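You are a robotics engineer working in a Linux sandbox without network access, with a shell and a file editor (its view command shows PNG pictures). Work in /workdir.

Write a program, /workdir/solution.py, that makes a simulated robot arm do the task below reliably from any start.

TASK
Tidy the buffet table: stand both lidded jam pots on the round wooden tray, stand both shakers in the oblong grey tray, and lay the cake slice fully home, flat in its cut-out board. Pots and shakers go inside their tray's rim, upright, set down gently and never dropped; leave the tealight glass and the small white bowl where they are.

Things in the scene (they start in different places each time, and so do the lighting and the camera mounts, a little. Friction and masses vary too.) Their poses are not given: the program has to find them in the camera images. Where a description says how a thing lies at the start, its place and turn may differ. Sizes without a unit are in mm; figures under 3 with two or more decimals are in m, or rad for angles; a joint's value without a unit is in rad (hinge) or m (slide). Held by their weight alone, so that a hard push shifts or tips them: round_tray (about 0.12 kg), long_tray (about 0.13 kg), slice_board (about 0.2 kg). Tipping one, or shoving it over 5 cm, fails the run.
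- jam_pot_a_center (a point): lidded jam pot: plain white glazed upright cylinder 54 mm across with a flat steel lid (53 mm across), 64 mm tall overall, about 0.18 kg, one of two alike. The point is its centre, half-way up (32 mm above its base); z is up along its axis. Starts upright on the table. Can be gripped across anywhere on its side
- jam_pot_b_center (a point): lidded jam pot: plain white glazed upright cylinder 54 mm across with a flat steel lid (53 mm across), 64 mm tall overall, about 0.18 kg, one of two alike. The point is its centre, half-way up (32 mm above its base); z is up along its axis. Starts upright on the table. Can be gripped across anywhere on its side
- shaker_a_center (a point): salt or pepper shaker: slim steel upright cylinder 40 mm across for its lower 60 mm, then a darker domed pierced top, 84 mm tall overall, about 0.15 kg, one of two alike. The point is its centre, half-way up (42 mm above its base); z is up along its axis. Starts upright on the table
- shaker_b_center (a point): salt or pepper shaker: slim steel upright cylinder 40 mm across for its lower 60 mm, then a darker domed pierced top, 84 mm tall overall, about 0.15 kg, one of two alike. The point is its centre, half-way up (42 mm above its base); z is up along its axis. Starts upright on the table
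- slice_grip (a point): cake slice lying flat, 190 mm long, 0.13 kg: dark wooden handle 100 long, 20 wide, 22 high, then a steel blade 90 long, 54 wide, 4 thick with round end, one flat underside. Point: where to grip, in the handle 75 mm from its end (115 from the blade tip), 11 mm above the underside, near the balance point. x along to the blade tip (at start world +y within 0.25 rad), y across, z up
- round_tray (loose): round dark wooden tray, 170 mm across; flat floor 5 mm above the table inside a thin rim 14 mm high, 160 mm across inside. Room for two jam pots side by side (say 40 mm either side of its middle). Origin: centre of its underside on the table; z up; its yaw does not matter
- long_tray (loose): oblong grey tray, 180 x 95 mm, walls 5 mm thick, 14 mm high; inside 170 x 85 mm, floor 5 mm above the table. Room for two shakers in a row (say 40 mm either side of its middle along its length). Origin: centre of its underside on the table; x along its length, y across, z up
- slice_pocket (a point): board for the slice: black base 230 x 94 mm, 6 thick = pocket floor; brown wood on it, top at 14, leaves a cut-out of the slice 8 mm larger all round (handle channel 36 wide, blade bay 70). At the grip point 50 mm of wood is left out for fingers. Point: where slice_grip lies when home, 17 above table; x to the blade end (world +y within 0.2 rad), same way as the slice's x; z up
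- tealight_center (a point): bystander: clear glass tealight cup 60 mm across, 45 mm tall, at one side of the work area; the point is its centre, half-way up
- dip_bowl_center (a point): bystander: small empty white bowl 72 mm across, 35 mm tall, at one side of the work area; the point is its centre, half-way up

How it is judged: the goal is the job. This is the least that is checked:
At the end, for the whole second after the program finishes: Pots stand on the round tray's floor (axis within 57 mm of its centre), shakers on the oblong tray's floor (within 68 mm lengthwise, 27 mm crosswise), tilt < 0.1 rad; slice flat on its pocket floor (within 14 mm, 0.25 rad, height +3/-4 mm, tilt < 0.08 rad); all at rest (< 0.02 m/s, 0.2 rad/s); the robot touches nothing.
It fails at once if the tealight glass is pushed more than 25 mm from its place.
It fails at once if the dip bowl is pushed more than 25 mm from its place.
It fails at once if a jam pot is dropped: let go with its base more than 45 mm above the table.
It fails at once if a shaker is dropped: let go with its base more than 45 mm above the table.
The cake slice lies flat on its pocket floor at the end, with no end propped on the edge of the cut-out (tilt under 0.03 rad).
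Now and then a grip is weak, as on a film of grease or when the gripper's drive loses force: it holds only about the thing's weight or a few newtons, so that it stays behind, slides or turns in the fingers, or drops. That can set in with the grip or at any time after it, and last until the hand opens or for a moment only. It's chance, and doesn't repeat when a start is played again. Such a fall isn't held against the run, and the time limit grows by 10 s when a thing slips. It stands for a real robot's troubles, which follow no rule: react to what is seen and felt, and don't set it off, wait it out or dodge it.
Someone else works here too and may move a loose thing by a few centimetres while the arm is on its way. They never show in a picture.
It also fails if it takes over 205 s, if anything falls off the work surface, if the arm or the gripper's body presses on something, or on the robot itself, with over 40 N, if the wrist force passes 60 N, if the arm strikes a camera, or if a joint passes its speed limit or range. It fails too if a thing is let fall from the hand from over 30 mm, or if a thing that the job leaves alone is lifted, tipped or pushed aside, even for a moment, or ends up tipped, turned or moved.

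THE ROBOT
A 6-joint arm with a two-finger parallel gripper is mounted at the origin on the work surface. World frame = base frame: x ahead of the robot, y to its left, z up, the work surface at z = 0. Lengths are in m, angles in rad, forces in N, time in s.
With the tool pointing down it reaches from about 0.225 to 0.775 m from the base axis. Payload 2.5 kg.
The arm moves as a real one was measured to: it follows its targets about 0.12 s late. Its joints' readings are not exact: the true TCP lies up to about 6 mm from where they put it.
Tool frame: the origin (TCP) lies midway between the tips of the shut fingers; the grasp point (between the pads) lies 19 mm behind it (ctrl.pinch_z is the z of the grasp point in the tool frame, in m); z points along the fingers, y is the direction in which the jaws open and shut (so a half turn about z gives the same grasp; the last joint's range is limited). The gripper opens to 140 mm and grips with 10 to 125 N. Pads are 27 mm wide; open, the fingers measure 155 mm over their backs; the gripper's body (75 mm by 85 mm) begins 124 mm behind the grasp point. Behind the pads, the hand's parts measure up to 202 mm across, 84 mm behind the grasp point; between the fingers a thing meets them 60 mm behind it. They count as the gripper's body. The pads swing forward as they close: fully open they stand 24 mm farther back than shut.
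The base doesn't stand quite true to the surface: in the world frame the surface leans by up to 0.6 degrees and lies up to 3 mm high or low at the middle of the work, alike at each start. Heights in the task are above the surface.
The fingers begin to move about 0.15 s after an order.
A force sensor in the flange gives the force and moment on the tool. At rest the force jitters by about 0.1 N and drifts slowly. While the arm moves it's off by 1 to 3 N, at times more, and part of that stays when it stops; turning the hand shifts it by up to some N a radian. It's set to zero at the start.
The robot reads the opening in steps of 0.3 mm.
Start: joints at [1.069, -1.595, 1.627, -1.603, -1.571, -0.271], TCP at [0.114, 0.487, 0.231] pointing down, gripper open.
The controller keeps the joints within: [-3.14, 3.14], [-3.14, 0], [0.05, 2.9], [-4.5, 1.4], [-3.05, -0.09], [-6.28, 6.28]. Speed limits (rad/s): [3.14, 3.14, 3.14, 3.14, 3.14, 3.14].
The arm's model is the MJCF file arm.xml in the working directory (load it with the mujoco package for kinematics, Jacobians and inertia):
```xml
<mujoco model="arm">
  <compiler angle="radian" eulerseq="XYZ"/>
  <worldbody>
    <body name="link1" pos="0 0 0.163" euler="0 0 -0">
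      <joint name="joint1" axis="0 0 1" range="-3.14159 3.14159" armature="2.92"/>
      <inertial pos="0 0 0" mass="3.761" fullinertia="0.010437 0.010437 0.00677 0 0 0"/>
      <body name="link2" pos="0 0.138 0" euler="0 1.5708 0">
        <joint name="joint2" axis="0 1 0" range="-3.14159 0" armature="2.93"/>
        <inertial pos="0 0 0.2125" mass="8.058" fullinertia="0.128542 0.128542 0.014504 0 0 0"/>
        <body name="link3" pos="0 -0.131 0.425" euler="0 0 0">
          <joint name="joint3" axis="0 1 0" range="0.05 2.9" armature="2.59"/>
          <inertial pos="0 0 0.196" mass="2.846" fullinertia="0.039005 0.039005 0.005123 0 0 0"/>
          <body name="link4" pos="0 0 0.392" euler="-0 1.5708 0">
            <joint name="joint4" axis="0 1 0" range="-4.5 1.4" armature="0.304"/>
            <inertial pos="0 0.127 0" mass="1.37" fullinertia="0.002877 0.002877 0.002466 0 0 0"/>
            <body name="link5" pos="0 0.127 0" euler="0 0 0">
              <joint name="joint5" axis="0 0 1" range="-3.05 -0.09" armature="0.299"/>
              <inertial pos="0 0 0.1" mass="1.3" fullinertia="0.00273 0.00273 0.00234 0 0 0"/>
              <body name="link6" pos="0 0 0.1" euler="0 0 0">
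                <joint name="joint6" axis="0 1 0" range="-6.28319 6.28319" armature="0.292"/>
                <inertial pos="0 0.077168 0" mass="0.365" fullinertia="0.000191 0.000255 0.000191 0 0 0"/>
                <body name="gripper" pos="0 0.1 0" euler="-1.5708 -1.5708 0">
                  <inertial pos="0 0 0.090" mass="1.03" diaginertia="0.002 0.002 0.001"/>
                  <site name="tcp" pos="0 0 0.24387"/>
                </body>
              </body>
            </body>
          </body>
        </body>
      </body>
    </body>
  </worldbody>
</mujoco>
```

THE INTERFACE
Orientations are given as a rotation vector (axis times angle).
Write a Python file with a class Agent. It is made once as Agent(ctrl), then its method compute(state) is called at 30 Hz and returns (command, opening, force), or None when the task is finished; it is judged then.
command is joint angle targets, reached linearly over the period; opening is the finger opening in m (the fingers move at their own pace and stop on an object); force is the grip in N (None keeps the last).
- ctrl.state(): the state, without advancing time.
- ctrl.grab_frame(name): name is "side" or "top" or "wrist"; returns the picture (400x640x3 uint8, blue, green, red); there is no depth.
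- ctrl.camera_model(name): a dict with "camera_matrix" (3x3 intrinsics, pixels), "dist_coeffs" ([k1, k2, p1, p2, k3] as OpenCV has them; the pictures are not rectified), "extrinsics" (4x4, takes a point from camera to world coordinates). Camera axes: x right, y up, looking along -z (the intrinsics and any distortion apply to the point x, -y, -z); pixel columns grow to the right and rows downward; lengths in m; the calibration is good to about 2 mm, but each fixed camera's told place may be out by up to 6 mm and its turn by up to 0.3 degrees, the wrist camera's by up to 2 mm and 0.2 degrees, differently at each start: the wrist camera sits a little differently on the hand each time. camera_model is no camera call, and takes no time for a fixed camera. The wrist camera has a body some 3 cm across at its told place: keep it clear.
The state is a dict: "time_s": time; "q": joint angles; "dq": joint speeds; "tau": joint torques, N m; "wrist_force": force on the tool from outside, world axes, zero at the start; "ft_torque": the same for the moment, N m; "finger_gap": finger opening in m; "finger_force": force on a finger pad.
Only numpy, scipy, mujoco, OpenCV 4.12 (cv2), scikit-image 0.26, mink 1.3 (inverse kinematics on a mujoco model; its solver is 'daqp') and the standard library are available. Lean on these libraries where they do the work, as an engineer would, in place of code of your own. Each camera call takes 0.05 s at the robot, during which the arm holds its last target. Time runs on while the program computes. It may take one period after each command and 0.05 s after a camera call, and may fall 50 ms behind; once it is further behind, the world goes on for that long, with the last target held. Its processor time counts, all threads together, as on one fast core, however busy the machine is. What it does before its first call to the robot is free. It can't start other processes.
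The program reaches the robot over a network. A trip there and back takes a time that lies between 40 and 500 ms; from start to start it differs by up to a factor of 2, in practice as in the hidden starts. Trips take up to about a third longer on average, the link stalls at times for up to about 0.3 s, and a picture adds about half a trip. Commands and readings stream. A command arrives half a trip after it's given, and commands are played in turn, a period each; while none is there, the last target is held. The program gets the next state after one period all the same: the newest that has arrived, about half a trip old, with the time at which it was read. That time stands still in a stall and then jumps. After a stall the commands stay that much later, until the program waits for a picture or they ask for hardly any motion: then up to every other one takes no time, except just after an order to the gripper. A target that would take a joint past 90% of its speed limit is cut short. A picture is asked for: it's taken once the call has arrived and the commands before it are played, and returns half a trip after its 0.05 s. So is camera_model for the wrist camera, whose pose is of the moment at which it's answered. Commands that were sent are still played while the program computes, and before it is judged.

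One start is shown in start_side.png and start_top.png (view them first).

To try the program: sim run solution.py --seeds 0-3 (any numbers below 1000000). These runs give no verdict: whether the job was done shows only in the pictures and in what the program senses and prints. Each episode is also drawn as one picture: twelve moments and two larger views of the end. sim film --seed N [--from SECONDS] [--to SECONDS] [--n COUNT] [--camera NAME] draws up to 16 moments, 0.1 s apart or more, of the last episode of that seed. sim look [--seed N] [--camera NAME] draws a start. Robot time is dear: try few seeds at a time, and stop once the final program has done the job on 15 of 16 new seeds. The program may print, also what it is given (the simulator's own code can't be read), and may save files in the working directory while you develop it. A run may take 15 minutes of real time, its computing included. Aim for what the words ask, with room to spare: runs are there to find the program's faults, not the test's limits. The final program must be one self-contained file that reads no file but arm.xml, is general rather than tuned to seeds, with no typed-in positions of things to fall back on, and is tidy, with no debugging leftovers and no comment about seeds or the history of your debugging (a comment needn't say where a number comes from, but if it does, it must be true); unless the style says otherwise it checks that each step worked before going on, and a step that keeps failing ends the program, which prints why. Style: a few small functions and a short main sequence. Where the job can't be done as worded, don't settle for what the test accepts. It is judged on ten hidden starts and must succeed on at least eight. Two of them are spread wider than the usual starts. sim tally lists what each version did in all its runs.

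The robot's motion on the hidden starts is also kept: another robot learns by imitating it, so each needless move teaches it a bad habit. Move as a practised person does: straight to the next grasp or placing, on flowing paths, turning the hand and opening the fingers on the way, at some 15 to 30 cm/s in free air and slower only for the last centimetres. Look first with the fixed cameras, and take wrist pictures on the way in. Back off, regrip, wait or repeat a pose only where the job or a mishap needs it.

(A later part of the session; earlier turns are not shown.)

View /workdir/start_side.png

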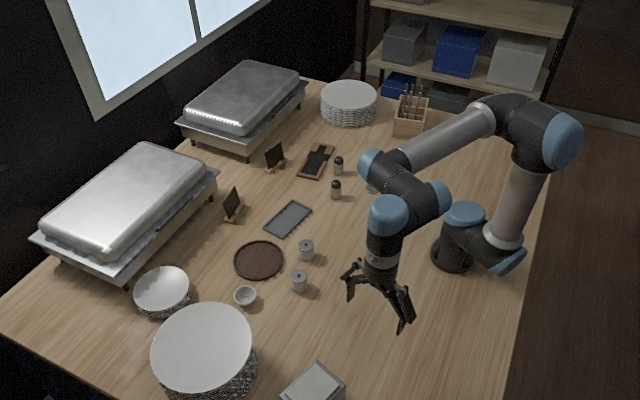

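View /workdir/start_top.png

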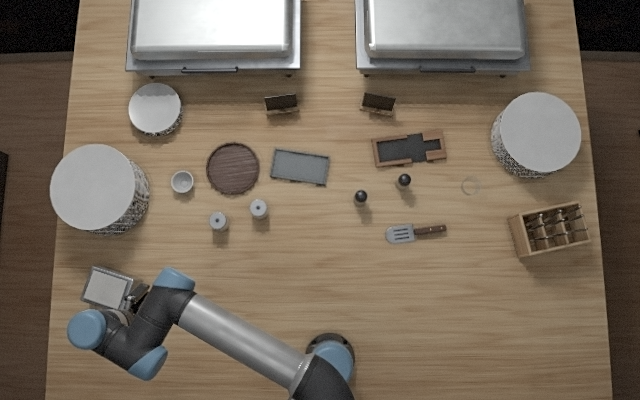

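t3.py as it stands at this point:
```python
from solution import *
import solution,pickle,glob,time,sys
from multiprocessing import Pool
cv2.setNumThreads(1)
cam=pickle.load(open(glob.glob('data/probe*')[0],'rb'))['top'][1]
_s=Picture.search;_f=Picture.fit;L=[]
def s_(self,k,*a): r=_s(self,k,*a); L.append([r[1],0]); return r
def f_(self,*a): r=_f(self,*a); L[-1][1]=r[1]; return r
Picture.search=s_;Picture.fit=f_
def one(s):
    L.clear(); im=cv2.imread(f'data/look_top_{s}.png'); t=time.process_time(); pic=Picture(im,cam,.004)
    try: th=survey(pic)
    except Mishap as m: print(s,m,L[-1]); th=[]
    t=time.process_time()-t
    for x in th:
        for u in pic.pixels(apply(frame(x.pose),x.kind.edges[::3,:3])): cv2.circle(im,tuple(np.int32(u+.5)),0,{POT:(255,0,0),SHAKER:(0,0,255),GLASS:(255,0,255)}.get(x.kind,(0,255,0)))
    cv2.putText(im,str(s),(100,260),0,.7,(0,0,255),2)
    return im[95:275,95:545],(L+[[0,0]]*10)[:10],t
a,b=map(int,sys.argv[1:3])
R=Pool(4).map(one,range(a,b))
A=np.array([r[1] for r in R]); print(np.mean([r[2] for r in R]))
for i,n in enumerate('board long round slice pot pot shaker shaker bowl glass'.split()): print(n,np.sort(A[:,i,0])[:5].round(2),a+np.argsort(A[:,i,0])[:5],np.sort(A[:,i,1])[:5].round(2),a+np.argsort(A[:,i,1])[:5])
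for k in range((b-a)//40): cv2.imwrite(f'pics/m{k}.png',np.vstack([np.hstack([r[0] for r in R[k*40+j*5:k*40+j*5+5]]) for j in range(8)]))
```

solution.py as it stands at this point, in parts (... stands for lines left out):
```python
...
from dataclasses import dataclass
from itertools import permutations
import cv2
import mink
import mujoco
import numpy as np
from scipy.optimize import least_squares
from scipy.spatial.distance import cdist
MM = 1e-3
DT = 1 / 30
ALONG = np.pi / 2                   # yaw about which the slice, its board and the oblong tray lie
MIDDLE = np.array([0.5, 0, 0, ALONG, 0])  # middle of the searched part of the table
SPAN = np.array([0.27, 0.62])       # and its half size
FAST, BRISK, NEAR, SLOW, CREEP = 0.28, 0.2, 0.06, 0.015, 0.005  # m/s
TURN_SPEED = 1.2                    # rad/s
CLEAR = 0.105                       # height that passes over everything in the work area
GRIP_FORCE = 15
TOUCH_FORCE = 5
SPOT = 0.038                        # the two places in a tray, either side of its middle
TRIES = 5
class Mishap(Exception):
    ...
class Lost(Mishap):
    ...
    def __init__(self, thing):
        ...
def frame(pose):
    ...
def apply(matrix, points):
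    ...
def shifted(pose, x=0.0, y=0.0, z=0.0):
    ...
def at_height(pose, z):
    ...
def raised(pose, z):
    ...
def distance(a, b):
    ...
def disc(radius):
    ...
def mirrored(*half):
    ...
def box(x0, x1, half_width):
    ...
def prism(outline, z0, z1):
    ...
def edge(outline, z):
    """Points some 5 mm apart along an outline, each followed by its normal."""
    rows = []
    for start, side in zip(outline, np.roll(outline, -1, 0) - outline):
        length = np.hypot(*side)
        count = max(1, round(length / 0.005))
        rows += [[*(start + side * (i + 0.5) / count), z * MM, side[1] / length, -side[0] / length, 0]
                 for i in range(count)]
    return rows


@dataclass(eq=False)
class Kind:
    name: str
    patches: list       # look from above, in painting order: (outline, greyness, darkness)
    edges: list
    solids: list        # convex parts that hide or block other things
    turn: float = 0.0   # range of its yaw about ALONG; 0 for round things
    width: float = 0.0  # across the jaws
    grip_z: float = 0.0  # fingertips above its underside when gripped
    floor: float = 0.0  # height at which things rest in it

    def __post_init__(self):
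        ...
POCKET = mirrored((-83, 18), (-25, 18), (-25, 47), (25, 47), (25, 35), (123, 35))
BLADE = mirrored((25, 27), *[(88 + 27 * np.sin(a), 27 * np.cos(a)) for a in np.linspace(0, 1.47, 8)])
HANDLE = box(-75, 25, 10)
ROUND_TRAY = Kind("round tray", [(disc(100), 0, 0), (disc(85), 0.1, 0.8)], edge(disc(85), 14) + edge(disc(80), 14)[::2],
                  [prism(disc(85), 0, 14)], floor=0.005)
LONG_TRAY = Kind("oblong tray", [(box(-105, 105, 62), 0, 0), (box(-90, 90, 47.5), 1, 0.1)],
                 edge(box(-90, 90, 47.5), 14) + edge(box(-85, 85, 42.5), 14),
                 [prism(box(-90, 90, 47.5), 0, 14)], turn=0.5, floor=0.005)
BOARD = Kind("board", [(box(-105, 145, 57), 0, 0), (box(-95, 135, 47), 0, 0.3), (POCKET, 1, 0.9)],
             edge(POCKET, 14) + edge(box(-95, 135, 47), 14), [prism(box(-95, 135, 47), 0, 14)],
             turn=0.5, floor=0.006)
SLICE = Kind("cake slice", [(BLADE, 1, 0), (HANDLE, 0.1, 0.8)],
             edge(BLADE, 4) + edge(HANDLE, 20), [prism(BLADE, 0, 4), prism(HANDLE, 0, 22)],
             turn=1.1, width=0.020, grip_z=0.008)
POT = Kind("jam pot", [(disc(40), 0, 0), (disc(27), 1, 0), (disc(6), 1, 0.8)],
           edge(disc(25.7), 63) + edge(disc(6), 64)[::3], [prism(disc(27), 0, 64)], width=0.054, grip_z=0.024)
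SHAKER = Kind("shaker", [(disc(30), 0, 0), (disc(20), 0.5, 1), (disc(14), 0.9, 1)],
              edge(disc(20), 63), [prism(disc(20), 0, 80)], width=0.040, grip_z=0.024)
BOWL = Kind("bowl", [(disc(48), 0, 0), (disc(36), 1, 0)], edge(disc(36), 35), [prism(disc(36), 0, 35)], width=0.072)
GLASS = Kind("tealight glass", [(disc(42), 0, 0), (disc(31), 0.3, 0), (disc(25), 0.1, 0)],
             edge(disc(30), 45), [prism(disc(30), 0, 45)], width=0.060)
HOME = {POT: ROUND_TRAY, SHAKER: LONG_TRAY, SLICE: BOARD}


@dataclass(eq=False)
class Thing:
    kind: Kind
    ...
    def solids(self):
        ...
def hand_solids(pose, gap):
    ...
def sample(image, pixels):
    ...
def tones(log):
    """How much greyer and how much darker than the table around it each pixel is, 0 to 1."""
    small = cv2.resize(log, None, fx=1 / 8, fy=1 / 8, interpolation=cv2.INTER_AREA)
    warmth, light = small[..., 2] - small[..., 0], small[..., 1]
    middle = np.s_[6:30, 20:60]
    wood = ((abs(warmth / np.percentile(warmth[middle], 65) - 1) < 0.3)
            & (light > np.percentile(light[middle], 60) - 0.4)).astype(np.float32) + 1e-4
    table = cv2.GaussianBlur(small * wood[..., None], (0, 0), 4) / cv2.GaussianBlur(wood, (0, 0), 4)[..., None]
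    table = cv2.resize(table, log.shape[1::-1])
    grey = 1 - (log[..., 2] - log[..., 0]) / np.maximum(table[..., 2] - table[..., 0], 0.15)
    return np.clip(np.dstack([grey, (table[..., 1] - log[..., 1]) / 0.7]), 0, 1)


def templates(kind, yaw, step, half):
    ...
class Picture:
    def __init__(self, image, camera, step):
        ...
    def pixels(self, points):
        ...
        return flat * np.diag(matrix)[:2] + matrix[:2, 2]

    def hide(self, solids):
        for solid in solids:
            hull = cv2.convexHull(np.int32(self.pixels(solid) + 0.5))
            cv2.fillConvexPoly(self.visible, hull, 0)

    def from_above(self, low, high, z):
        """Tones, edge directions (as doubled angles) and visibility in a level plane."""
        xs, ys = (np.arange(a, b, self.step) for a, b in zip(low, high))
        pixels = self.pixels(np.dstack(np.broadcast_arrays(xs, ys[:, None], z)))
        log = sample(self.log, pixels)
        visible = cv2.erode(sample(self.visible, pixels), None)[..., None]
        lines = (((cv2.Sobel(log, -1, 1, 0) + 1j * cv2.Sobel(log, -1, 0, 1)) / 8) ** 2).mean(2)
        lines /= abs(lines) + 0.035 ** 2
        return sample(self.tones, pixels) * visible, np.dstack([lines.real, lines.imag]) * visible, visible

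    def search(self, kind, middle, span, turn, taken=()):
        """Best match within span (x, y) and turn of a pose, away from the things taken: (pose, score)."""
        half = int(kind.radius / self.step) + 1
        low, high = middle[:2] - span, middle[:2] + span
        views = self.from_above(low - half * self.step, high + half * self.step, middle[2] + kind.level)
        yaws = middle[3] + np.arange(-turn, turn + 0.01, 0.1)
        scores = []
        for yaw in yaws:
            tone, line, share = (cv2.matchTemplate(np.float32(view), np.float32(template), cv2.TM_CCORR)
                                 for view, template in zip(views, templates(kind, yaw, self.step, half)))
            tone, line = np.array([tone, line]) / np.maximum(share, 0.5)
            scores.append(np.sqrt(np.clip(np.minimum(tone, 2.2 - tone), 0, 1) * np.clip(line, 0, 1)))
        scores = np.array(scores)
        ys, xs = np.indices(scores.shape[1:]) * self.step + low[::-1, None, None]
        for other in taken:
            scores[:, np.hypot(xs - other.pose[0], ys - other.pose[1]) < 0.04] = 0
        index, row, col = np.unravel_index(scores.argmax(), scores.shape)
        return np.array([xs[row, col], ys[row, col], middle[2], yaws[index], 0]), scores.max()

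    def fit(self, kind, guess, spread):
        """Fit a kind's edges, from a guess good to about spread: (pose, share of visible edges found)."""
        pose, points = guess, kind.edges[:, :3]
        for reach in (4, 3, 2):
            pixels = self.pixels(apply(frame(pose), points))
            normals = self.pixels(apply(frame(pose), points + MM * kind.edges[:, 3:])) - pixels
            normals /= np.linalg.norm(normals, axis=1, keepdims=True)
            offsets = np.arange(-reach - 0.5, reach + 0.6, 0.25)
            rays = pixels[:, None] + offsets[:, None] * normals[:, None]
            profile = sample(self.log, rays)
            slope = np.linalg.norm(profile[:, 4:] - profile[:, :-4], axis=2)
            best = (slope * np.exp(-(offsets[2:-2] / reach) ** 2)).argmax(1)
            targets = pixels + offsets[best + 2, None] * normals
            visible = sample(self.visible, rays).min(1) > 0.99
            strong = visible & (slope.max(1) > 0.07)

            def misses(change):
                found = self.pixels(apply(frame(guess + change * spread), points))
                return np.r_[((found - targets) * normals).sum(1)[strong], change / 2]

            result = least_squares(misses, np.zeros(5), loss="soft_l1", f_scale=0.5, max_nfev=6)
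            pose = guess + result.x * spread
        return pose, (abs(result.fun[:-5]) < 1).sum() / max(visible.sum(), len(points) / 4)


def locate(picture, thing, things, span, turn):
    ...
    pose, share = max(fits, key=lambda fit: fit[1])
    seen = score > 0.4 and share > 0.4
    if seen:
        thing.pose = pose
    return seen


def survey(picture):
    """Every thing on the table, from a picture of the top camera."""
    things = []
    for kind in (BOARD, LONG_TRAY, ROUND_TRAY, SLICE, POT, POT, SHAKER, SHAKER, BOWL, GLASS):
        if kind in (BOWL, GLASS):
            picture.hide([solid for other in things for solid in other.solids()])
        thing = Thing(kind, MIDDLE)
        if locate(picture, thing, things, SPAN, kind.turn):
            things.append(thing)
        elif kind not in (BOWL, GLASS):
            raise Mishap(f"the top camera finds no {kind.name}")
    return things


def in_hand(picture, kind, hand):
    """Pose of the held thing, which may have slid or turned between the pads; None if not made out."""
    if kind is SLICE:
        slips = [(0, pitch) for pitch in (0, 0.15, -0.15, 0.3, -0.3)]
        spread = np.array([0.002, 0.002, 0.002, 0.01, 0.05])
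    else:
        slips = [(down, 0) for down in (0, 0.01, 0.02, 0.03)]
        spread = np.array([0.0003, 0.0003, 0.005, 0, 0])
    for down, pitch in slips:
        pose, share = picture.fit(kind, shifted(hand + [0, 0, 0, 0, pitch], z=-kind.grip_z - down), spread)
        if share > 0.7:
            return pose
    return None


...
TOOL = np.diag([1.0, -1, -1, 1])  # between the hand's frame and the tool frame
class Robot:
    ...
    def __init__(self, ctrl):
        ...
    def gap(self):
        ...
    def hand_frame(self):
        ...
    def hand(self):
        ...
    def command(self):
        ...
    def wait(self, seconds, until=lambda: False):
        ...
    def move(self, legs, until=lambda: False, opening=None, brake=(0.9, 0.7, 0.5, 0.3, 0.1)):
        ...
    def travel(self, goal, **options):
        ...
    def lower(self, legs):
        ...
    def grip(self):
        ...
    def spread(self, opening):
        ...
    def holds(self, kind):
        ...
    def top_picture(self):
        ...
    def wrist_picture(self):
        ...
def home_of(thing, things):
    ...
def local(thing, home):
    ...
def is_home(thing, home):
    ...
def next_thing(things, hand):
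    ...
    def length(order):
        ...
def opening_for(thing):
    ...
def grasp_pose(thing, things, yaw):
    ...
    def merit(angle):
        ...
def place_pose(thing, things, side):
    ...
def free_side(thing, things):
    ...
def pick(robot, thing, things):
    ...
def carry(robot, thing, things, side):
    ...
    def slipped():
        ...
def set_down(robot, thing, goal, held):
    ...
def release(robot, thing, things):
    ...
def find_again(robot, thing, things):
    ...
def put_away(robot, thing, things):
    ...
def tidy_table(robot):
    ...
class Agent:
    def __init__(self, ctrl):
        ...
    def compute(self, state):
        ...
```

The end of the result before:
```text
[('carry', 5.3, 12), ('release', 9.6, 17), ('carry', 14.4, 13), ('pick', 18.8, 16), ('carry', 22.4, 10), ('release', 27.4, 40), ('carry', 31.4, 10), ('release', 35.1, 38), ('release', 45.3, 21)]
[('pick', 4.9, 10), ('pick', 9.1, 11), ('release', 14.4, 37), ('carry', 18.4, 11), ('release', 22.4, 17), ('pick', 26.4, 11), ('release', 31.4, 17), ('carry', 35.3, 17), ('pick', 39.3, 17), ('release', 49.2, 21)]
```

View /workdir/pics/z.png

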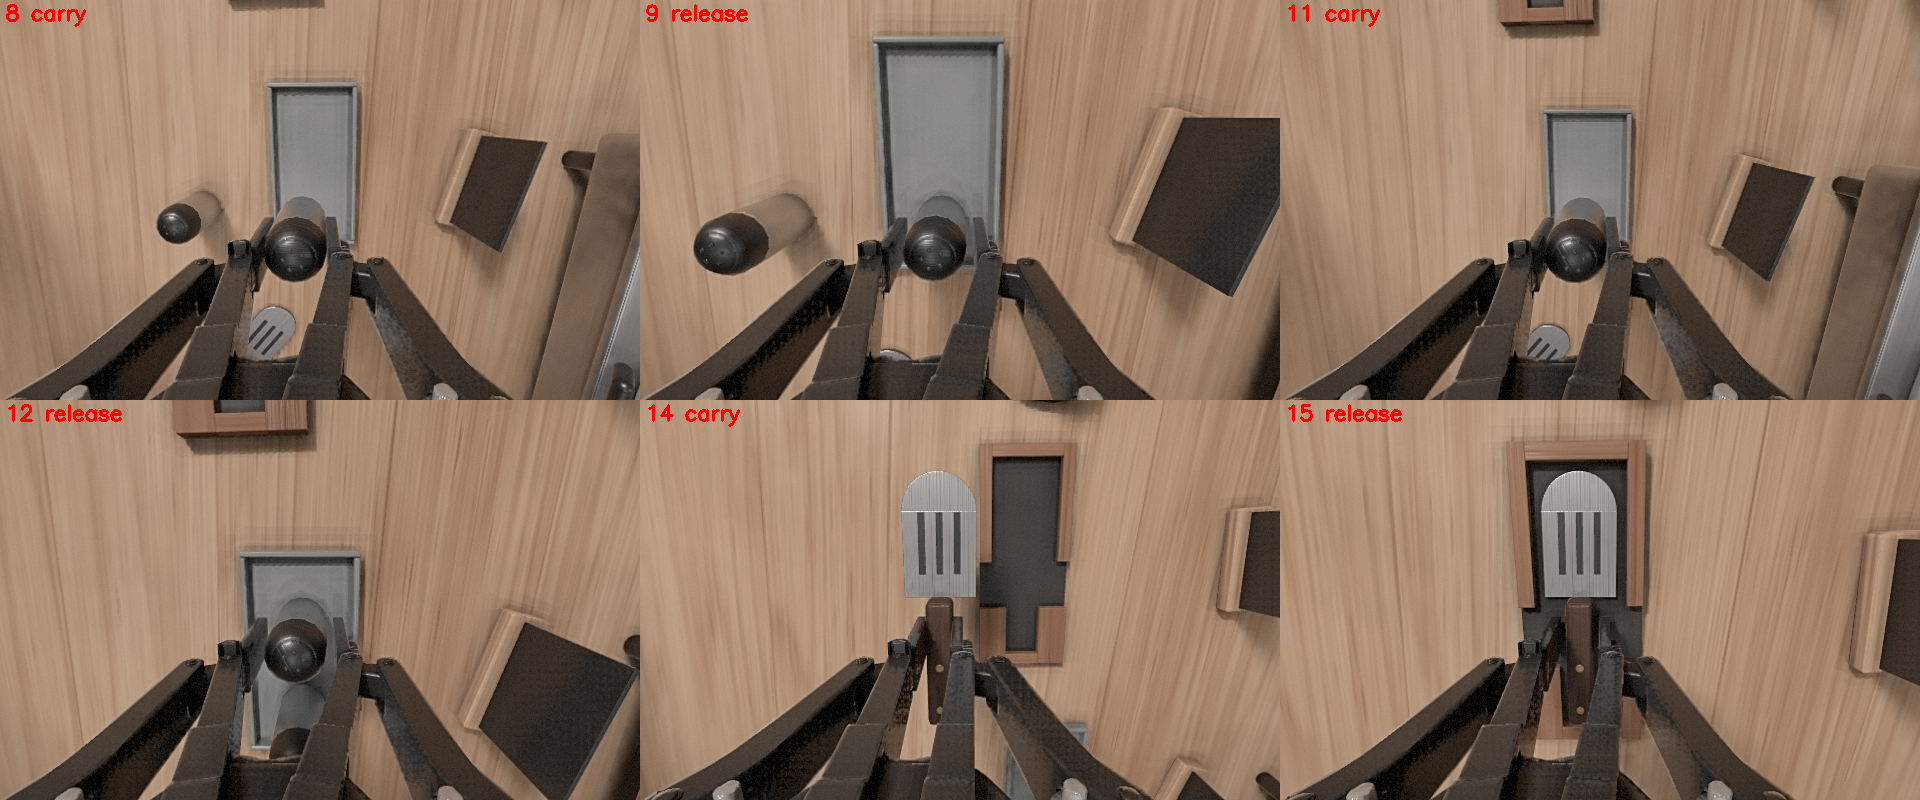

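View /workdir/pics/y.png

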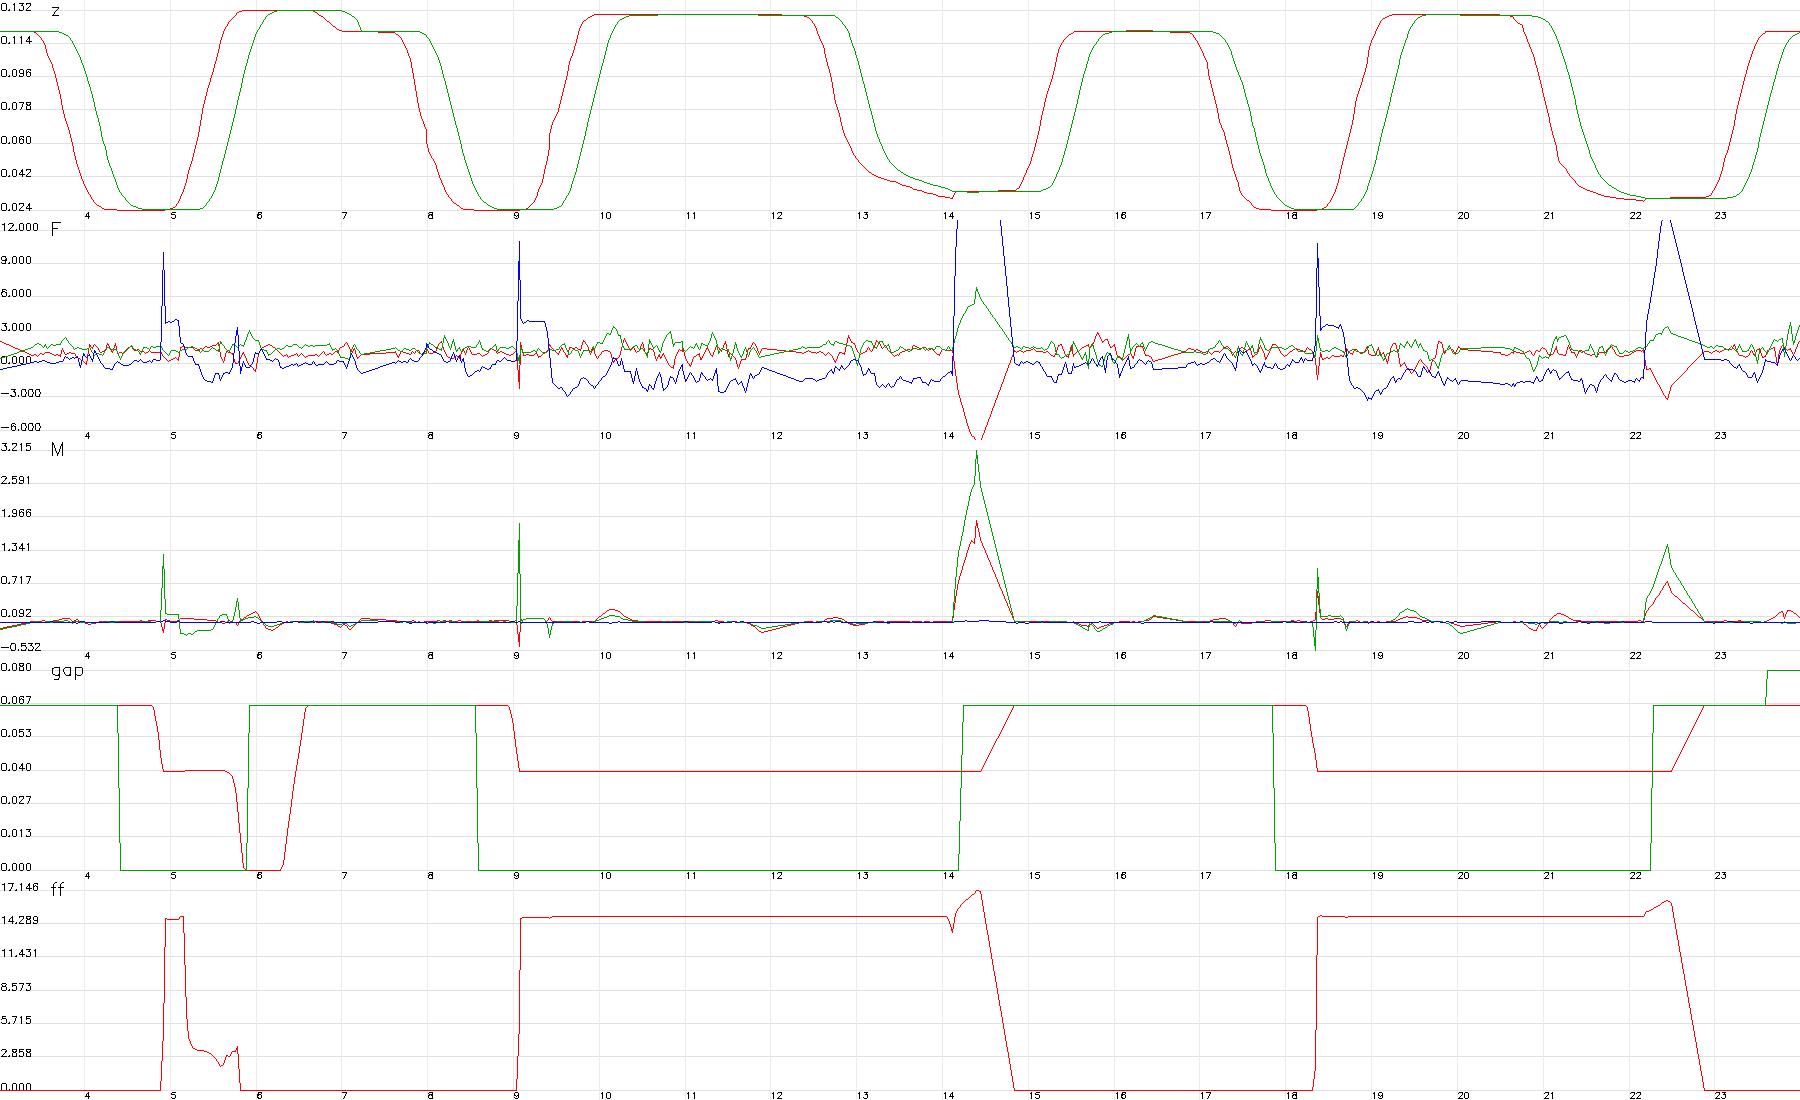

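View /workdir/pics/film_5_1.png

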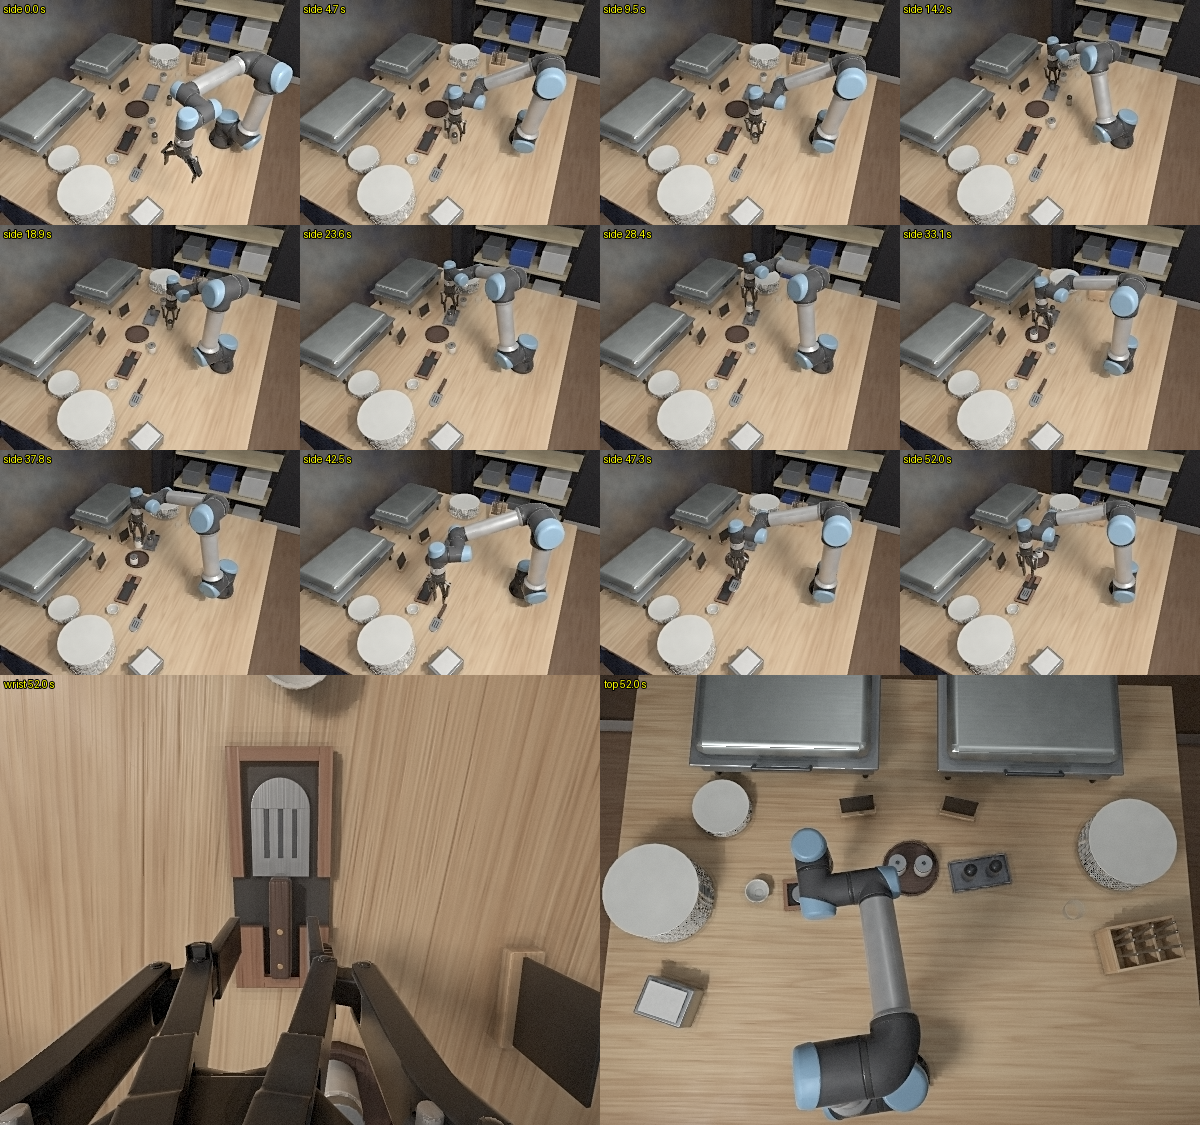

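```bash
cd /workdir; cat > t4.py <<'E'
from solution import *
import pickle,glob
G={0:(91,107),1:(413,146),2:(98,139),3:(105,108),4:(105,138),5:(112,131),6:(416,140),7:(120,120),8:(96,109),9:(411,140),10:(117,148),11:(118,130),12:(406,139),13:(108,131),14:(409,120),15:(401,119),16:(100,105),17:(107,134),18:(422,107),19:(88,127)}
cam=pickle.load(open(glob.glob('data/probe*')[0],'rb'))['top'][1]
rows=[[],[]]
for s,(u,v) in G.items():
    im=cv2.imread(f'data/look_top_{s}.png'); p=Picture(im,cam,.004); sl=np.s_[v+60-20:v+60+20,u+70-20:u+70+20]
    rows[0].append(cv2.resize(im[sl],(190,190),interpolation=cv2.INTER_CUBIC)); t=p.tones[sl]
    rows[1].append(cv2.resize(np.uint8(np.clip(np.dstack([t[...,0]*2,t[...,0]*2,t[...,1]]),0,1)*255),(190,190),interpolation=cv2.INTER_CUBIC))
cv2.imwrite('pics/z.png',np.vstack([np.hstack(r[k:k+10]) for k in (0,10) for r in rows]))
E
python t4.py
```

View /workdir/pics/z.png

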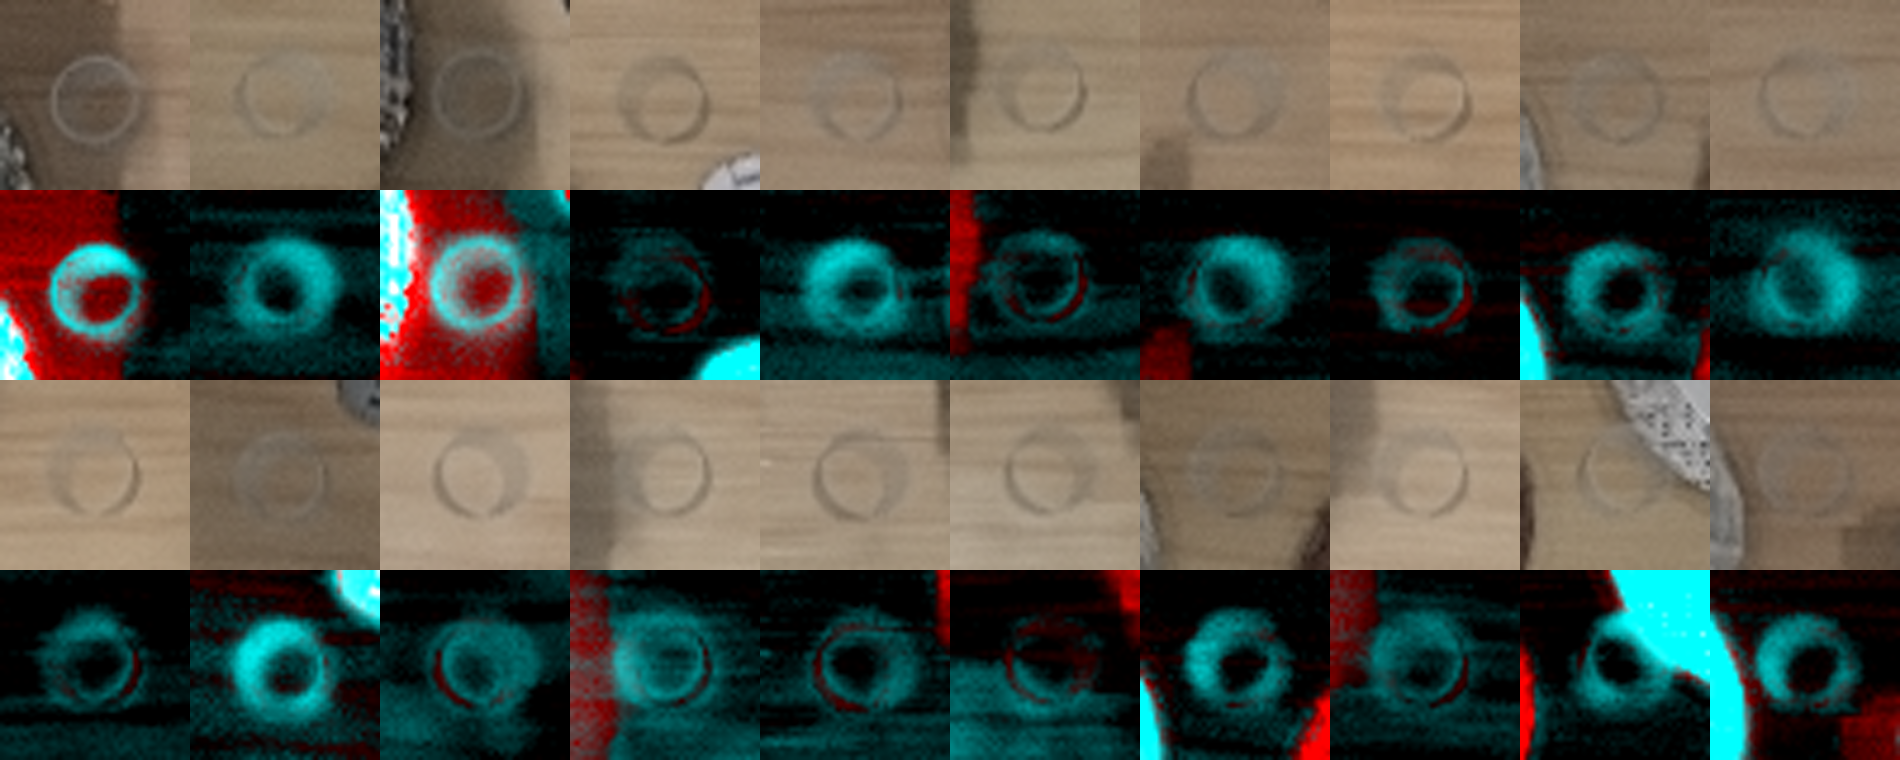

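```bash
cd /workdir; python - <<'E'
s=open('solution.py').read()
s=s.replace('''    floor: float = 0.0  # height at which things rest in it
''','''    floor: float = 0.0  # height at which things rest in it
    contrast: float = 0.035  # slope of log brightness that counts as half an edge
''')
s=s.replace("def from_above(self, low, high, z):","def from_above(self, low, high, z, contrast):").replace("abs(lines) + 0.035 ** 2","abs(lines) + contrast ** 2").replace("middle[2] + kind.level)","middle[2] + kind.level,\n                                kind.contrast)")
s=s.replace('''[(disc(42), 0, 0), (disc(31), 0.3, 0), (disc(25), 0.1, 0)],
             edge(disc(30), 45), [prism(disc(30), 0, 45)], width=0.060)''','''[(disc(44), 0, 0), (disc(33), 0.2, 0), (disc(18), 0.03, 0)],
             edge(disc(30), 15), [prism(disc(30), 0, 45)], width=0.060, contrast=0.01)''')
s=s.replace("/ 0.7]), 0, 1)","/ 0.7]), -0.1, 1)")
a=s.index('def survey'); b=s.index('def in_hand')
s=s[:a]+'''def survey(picture):
    """Every thing on the table, from a picture of the top camera."""
    things = []
    for kind in (BOARD, LONG_TRAY, ROUND_TRAY, SLICE, POT, POT, SHAKER, SHAKER):
        things.append(Thing(kind, MIDDLE))
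        if not locate(picture, things[-1], things, SPAN, kind.turn):
            raise Mishap(f"the top camera finds no {kind.name}")
    picture.hide([solid for thing in things for solid in thing.solids()])
    things.append(Thing(BOWL, picture.search(BOWL, MIDDLE, SPAN, 0)[0]))
    # The glass is only a faint ring, so whatever is plainly not table is left out of its search.
    picture.visible[cv2.dilate(picture.tones[..., 0], np.ones((5, 5))) > 0.7] = 0
    return things + [Thing(GLASS, picture.search(GLASS, MIDDLE, SPAN, 0)[0])]


'''+s[b:]
s=s.replace('''                return np.r_[((found - targets) * normals).sum(1)[strong], change / 2]

            result = least_squares(misses, np.zeros(5), loss="soft_l1", f_scale=0.5, max_nfev=6)''','''                return np.r_[np.arcsinh(2 * ((found - targets) * normals).sum(1)[strong]) / 2, change / 2]

            result = least_squares(misses, np.zeros(5), max_nfev=6)''').replace("(abs(result.fun[:-5]) < 1)","(abs(result.fun[:-5]) < 0.75)")
open('solution.py','w').write(s)
E
sed -i 's/range(a,b))$/range(a,b))/; s/x.kind.edges\[::3,:3\])): cv2.circle(im,tuple(np.int32(u+.5)),0,/x.kind.edges[::3,:3])): cv2.circle(im,tuple(np.int32(u+.5)),int(x.kind is GLASS),/' t3.py
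OMP_NUM_THREADS=1 python t3.py 0 120
```

View /workdir/pics/m2.png

```text
1.344581128325
board [0.54 0.61 0.62 0.63 0.63] [ 71  35 100  90  66] [0.75 0.75 0.77 0.78 0.84] [  3  28  63  39 100]
long [0.62 0.65 0.65 0.66 0.67] [100  54  35  31  57] [0.72 0.74 0.75 0.75 0.77] [26 80 77 75 81]
round [0.51 0.59 0.62 0.64 0.65] [93 48 72 23 79] [0.75 0.76 0.77 0.78 0.79] [102  33  35 100  16]
slice [0.67 0.71 0.72 0.73 0.73] [100  79  72  17   4] [0.71 0.8  0.81 0.83 0.84] [65 82 84 79 41]
pot [0.61 0.63 0.65 0.66 0.66] [ 79 100  17  63 113] [0.81 0.83 0.83 0.83 0.85] [52  4 35 10 92]
pot [0.54 0.55 0.58 0.59 0.59] [ 71  79 116  26  41] [0.77 0.79 0.79 0.79 0.81] [52 24 77 71 88]
shaker [0.71 0.71 0.71 0.72 0.72] [70 86 34 25 38] [0.92 0.92 0.94 0.94 0.94] [19 62 47 27 61]
shaker [0.57 0.61 0.67 0.68 0.68] [ 71  41 100  10  34] [0.75 0.86 0.92 0.94 0.94] [ 50   5  88  51 119]
bowl [0.57 0.59 0.64 0.68 0.68] [62 58 74 46 25] [0. 0. 0. 0. 0.] [0 1 2 3 4]
glass [0.37 0.4  0.41 0.45 0.45] [110  93  24  96  13] [0. 0. 0. 0. 0.] [0 1 2 3 4]
```

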